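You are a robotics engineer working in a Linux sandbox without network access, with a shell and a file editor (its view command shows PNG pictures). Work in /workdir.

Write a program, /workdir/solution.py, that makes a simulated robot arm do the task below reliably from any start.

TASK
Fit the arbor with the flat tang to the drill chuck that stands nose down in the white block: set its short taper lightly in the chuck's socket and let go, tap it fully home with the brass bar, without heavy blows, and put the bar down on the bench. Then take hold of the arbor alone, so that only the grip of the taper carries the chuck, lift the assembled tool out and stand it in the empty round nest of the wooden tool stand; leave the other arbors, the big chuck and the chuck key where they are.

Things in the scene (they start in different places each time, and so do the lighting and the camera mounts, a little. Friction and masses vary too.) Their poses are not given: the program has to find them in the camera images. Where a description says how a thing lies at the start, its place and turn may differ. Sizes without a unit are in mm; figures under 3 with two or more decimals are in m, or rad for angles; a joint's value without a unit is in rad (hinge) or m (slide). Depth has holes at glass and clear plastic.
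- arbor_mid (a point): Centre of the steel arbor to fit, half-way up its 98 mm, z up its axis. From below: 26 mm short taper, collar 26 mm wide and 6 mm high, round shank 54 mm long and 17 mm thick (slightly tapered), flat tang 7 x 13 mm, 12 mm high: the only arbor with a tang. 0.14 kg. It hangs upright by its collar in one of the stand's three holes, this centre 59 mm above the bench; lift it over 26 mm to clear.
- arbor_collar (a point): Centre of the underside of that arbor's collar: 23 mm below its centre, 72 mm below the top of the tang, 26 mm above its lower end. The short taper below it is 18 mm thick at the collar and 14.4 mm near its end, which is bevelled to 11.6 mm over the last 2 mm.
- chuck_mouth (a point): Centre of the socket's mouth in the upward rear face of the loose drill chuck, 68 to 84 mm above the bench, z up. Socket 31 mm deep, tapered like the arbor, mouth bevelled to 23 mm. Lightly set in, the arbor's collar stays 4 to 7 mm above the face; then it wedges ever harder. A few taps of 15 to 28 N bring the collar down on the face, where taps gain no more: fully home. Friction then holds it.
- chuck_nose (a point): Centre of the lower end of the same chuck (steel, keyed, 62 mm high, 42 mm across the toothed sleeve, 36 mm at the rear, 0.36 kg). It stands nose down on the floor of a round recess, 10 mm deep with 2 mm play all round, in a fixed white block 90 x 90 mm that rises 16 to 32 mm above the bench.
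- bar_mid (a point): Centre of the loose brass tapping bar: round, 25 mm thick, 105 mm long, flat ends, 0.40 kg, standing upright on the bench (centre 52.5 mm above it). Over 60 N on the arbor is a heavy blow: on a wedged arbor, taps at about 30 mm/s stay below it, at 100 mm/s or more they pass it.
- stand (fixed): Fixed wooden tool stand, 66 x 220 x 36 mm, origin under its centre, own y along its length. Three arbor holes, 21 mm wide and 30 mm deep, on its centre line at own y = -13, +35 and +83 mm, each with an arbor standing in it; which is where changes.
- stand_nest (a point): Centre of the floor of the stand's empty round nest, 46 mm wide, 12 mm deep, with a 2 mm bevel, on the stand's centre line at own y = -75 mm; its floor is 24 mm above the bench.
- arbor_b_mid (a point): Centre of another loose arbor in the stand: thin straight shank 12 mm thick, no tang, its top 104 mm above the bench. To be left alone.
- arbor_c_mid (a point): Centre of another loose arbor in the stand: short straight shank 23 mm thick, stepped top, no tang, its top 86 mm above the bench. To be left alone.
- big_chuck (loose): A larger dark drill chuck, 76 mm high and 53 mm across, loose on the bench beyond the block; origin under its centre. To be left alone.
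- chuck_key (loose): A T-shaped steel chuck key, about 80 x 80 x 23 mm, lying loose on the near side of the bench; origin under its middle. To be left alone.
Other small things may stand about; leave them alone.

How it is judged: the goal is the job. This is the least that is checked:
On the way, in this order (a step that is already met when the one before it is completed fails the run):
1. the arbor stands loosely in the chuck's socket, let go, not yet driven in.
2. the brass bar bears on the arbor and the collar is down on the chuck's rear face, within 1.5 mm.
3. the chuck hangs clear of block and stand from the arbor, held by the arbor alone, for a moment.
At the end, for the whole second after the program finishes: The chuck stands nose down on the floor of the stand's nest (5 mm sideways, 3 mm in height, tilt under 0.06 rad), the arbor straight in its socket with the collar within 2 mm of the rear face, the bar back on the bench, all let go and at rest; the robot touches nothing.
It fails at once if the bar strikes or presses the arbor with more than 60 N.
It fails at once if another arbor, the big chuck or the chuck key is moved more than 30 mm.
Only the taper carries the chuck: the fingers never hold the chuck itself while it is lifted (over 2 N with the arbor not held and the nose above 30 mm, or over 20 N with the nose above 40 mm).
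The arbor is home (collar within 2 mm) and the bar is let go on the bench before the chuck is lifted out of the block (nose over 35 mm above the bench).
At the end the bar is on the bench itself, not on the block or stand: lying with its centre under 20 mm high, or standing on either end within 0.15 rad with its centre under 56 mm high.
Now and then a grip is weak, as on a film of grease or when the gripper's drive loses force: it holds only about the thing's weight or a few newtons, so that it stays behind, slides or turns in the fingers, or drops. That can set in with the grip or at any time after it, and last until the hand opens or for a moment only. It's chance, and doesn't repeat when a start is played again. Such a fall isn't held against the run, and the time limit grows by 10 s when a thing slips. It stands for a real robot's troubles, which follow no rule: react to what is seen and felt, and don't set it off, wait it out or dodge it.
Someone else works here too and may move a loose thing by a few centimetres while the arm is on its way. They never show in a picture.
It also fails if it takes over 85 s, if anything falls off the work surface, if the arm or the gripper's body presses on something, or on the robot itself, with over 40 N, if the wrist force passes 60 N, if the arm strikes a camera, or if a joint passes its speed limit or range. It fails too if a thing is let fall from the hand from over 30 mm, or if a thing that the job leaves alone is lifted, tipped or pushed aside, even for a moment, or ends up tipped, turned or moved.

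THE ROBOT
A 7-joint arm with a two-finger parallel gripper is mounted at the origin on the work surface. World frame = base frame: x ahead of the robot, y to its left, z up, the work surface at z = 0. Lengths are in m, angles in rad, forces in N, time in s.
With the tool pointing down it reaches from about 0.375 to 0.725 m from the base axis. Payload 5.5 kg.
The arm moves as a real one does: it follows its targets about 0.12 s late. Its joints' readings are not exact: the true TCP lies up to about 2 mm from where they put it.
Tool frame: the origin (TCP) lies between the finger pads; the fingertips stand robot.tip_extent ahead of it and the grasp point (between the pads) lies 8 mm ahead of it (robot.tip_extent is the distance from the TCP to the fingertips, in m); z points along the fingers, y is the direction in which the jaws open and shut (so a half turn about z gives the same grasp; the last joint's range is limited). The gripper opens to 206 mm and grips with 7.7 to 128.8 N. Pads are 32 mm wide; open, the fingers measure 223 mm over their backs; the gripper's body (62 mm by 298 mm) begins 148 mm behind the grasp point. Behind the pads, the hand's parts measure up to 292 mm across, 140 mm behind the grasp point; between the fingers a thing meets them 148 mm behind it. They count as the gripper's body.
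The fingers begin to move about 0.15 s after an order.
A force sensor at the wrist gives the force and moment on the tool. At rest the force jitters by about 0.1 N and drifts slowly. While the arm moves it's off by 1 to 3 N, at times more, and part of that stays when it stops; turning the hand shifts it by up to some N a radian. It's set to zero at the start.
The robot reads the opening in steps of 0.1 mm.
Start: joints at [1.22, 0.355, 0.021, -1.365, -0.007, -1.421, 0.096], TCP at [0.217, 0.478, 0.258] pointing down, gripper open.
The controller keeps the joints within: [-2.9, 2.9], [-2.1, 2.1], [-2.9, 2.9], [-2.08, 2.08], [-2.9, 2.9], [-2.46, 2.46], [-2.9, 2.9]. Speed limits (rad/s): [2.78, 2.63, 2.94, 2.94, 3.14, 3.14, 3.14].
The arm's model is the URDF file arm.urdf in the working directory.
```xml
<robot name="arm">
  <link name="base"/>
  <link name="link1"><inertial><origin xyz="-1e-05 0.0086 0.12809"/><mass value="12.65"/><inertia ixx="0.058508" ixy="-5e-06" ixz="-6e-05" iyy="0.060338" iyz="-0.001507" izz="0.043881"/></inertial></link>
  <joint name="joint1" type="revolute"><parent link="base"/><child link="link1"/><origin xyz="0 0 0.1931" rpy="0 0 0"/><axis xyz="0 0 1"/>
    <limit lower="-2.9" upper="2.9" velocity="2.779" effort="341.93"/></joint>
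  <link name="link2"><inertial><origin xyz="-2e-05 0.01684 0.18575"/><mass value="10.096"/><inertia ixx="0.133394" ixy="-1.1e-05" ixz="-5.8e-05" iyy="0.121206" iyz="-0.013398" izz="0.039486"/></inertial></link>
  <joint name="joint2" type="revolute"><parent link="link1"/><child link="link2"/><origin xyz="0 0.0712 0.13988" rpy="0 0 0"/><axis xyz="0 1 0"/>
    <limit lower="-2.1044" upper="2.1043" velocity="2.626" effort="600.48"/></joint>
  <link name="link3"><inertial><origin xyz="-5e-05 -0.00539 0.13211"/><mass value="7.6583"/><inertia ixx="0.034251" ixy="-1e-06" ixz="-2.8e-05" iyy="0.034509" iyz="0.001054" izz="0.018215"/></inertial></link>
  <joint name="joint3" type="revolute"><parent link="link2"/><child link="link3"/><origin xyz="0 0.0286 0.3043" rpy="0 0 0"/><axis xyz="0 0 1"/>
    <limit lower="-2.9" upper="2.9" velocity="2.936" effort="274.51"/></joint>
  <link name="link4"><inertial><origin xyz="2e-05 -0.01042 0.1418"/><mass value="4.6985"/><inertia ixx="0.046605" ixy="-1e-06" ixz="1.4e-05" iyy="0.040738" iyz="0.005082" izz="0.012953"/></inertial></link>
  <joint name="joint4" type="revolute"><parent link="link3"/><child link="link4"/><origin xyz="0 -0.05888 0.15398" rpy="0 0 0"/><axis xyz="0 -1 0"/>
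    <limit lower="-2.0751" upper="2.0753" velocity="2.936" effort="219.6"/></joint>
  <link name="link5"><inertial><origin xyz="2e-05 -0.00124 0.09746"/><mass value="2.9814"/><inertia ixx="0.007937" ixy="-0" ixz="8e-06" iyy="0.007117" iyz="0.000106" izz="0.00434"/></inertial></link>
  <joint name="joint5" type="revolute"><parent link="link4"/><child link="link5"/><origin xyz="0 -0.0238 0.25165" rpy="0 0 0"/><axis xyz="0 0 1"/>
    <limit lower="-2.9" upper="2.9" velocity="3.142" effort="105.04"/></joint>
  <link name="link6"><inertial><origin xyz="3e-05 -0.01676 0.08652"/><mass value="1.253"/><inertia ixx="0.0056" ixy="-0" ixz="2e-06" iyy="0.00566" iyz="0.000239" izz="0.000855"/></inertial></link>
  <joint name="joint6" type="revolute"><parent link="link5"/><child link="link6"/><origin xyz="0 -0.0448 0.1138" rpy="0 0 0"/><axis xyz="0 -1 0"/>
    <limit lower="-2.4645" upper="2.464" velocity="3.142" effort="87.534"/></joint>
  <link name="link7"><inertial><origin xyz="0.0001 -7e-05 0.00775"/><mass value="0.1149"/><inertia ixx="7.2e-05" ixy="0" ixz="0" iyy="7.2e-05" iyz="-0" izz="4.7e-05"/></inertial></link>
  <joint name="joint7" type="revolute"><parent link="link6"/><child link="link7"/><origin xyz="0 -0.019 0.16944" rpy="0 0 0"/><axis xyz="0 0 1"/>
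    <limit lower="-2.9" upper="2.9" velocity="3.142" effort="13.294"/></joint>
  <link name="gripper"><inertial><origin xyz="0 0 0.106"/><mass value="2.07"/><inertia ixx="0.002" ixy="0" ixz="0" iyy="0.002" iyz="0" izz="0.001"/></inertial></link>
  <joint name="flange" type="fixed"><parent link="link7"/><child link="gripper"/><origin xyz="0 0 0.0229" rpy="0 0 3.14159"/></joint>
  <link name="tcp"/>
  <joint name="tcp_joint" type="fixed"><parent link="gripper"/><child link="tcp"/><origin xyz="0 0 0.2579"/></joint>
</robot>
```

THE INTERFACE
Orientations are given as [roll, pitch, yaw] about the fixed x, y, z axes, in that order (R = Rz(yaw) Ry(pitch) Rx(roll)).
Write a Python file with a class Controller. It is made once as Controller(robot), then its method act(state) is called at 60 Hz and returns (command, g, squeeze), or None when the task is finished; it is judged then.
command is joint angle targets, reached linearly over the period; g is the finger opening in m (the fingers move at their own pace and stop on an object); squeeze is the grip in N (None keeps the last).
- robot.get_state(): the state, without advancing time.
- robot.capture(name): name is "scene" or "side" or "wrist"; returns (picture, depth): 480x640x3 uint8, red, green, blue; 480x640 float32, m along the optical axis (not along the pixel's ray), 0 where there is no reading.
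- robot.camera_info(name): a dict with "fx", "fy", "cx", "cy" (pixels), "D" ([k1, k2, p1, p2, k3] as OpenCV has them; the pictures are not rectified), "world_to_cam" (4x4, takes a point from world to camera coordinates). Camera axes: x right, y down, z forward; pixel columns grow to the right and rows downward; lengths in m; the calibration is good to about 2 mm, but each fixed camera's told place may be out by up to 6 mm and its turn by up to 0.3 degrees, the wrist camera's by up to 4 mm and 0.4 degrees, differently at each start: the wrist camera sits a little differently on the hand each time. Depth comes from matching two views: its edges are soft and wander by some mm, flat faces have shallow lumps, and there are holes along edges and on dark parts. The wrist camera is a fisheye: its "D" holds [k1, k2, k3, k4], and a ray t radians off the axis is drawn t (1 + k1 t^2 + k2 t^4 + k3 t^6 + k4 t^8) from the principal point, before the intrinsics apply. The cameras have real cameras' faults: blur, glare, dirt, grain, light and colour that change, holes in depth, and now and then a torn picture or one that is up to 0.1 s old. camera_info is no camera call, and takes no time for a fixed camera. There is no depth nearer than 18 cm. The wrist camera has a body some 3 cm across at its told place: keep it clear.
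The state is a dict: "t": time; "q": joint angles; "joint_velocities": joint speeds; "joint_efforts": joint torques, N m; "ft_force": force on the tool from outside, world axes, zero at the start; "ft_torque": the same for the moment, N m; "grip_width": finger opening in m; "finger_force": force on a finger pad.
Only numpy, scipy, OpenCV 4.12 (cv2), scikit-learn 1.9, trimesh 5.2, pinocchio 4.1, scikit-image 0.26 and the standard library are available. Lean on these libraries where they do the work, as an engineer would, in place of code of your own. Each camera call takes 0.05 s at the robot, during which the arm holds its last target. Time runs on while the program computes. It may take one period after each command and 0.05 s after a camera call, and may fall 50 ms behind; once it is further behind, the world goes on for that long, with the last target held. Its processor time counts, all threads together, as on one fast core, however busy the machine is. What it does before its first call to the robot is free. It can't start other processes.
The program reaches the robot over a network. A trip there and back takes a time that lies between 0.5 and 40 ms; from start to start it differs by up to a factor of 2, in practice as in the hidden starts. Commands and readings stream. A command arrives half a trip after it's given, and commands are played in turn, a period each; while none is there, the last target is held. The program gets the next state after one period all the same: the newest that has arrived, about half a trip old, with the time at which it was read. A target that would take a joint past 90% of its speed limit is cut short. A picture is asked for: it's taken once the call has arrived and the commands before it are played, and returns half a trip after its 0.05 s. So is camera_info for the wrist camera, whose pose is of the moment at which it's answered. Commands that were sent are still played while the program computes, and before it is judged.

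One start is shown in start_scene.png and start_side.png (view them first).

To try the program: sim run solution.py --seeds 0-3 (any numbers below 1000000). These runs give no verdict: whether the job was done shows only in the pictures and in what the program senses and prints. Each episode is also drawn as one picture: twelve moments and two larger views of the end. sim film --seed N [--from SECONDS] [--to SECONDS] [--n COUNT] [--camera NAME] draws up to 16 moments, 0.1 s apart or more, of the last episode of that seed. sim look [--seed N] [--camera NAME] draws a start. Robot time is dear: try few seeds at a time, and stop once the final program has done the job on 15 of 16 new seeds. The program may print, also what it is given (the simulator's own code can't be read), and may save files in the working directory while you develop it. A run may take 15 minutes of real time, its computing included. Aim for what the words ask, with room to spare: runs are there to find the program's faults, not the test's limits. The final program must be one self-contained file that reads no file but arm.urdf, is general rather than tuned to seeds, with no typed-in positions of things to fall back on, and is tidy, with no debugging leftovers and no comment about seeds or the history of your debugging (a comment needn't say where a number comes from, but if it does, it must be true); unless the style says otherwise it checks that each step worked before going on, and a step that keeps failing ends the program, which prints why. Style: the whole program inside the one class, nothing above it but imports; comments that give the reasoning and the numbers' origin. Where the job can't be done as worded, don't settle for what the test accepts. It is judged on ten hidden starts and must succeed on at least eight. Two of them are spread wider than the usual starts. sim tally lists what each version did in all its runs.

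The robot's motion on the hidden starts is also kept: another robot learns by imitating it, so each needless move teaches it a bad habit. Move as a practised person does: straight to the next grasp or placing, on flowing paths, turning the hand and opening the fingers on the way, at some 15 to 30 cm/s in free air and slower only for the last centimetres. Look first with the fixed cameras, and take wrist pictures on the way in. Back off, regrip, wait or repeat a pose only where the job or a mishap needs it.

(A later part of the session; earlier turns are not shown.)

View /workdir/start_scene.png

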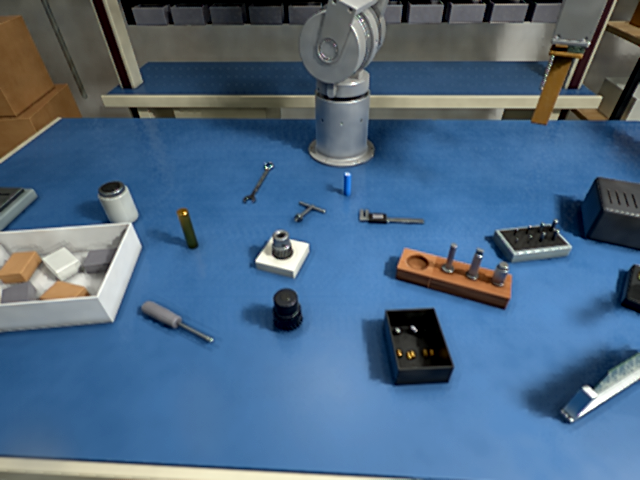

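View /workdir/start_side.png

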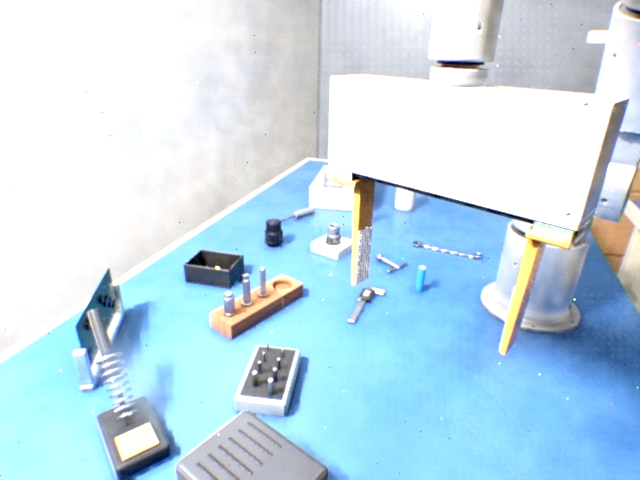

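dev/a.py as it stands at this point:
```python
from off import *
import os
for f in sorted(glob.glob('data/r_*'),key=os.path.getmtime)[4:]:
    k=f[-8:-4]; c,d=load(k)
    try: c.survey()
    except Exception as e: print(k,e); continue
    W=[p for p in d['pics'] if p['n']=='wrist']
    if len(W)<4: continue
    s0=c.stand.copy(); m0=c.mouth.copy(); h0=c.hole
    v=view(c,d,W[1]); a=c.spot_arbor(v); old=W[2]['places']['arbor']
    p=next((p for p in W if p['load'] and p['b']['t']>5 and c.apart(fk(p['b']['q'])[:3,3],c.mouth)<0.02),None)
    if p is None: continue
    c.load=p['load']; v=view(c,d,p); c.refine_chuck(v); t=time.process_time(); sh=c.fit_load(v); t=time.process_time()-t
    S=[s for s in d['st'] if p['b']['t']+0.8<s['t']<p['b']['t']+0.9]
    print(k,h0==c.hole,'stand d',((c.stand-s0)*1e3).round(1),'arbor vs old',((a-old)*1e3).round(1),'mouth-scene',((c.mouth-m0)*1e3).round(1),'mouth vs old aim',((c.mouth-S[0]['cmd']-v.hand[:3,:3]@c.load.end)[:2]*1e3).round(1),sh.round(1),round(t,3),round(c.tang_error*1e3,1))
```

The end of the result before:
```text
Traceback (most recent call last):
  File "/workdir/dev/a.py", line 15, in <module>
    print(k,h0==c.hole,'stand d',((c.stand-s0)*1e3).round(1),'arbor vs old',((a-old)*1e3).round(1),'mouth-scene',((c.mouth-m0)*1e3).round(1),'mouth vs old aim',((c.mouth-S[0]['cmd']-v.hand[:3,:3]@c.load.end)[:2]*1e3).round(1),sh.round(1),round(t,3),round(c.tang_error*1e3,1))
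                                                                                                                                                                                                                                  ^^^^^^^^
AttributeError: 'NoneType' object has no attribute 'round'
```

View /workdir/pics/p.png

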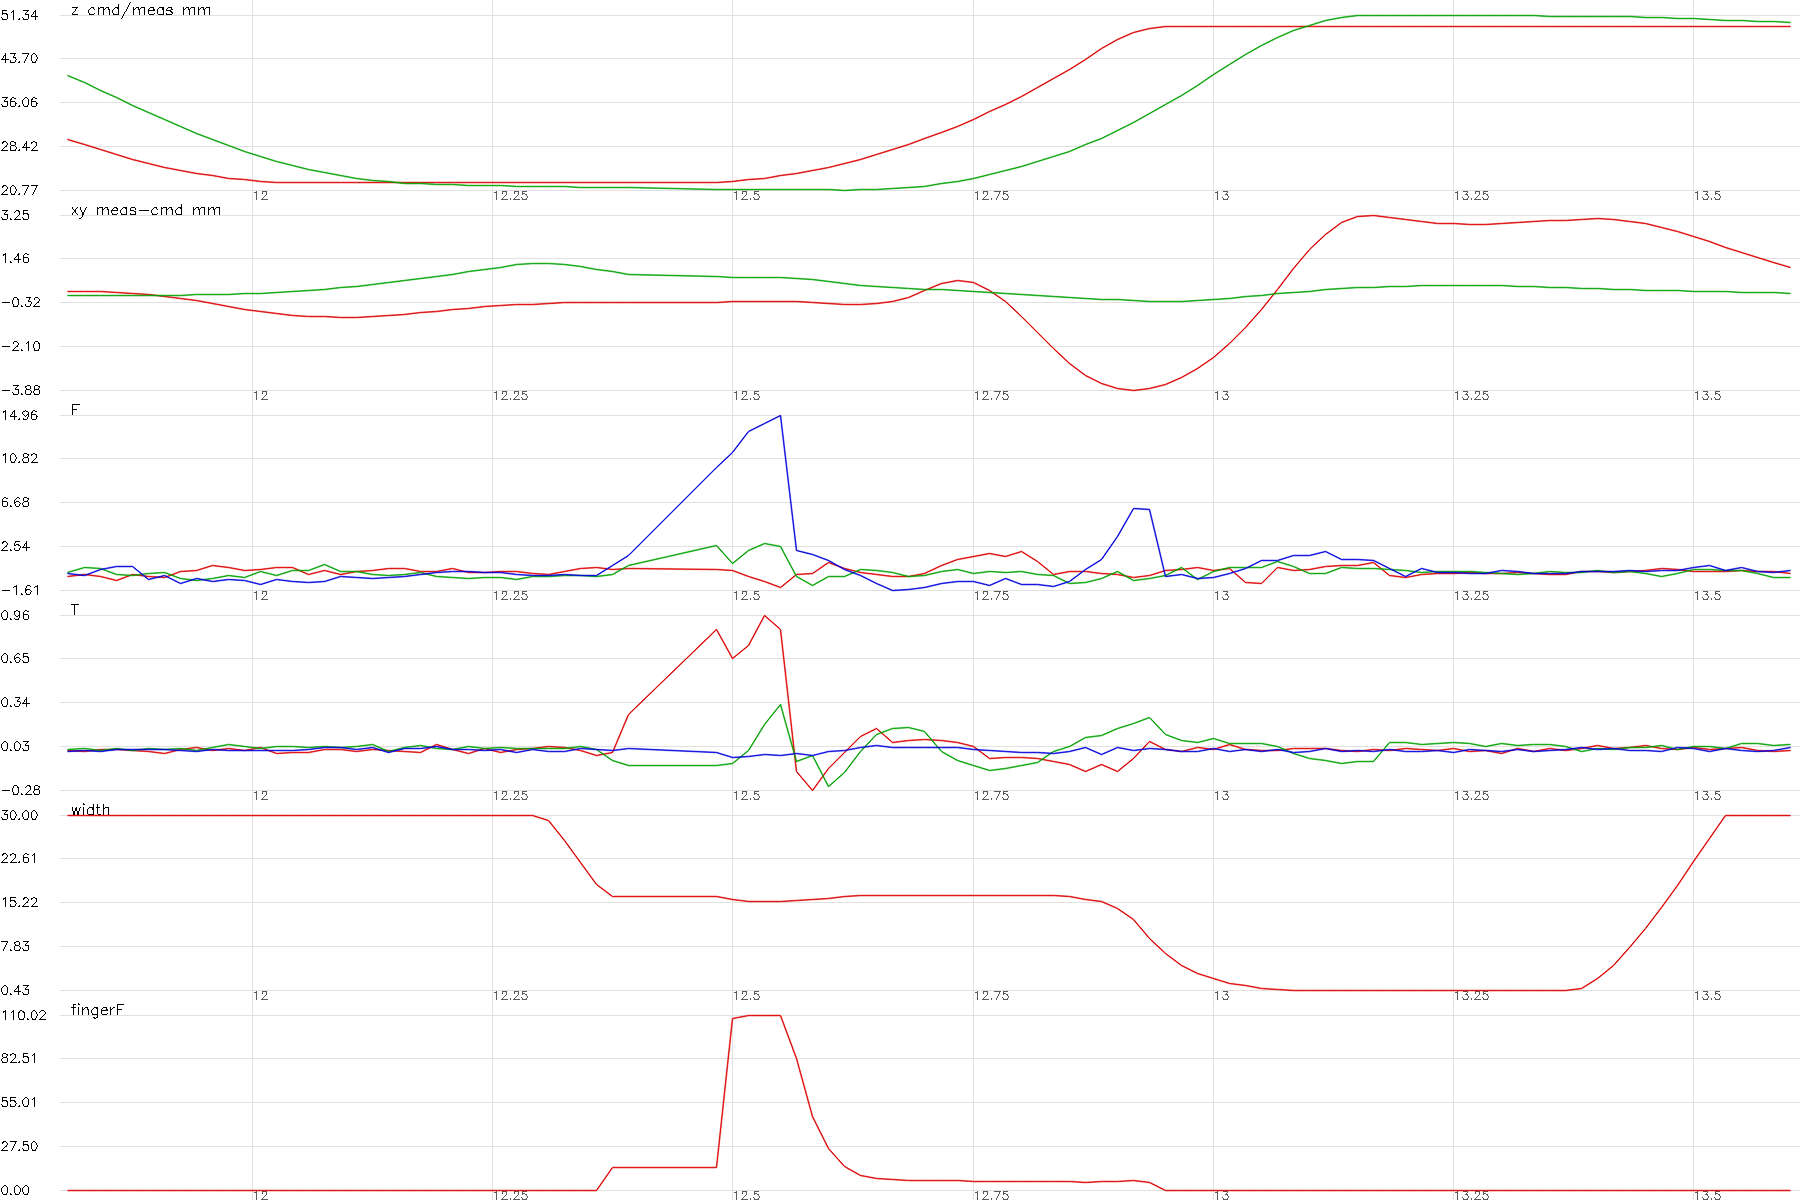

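```bash
cd /workdir; sed -i "s/c.load=p\['load'\]; v=view/c.load=p['load']; c.load.depth_error\/=1e3; v=view/" dev/a.py; python3 dev/a.py
```

```text
1b3f True stand d [ 1.1 -5.3 -7.4] arbor vs old [0.  0.3 0. ] mouth-scene [ 1.5 -0.5  0.9] mouth vs old aim [-2.4  0.2] [0.6 0.1 0.7] 0.029 -0.2
7478 True stand d [-1.6 -1.6  1.4] arbor vs old [0.1 0.  0. ] mouth-scene [-3.5 -0.2  0.6] mouth vs old aim [-0.   0.1] [ 1.1 -0.1  1.2] 0.058 1.1
bab9 True stand d [-3.2  0.6  0. ] arbor vs old [0.1 0.1 0. ] mouth-scene [-5.3  1.5  1.1] mouth vs old aim [0.1 0.6] [ 1.7 -0.8  1.1] 0.046 0.7
f3fa True stand d [ 1.5 -2.9 -1.7] arbor vs old [-0.1 -0.   0. ] mouth-scene [-1.3 -2.9  0.8] mouth vs old aim [ 0.2 -2.1] [1.  0.2 0.8] 0.044 0.1
ede1 True stand d [-4.  -2.5 11.6] arbor vs old [ 0.1 -0.   0. ] mouth-scene [-1.8 -4.9  2.2] mouth vs old aim [-0.1 -0.9] [-0.2  0.1 -2.9] 0.031 1.2
dc78 True stand d [-3.2  0.6  0. ] arbor vs old [0.1 0.1 0. ] mouth-scene [-4.9  1.8  1.1] mouth vs old aim [0.  0.2] [ 1.  -0.4  0.1] 0.046 -0.1
533c True stand d [ 4.2 -2.9 13.3] arbor vs old [ 0.1 -0.1  0. ] mouth-scene [ 4.4 -0.2  0.3] mouth vs old aim [-0.6 -0. ] [ 0.9  0.1 -0.9] 0.046 -0.9
ee60 True stand d [-3.2 -4.2  8.5] arbor vs old [ 0. -0.  0.] mouth-scene [ 3.6 -4.   2.4] mouth vs old aim [-0.4 -1.4] [ 0.4  1.4 -1. ] 0.045 -0.4
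b2c8 True stand d [ -1.8   2.2 -11.5] arbor vs old [-0.2 -1.   0. ] mouth-scene [-1.6  0.2  0.5] mouth vs old aim [-1.7 -3.4] [-0.8 -0.1 -2. ] 0.032 0.4
a3d7 True stand d [-2.  -3.6  4.9] arbor vs old [0.1 0.1 0. ] mouth-scene [-1.8 -4.4 -0.4] mouth vs old aim [ 0.8 -1. ] [0.7 0.3 1.6] 0.033 2.1
```

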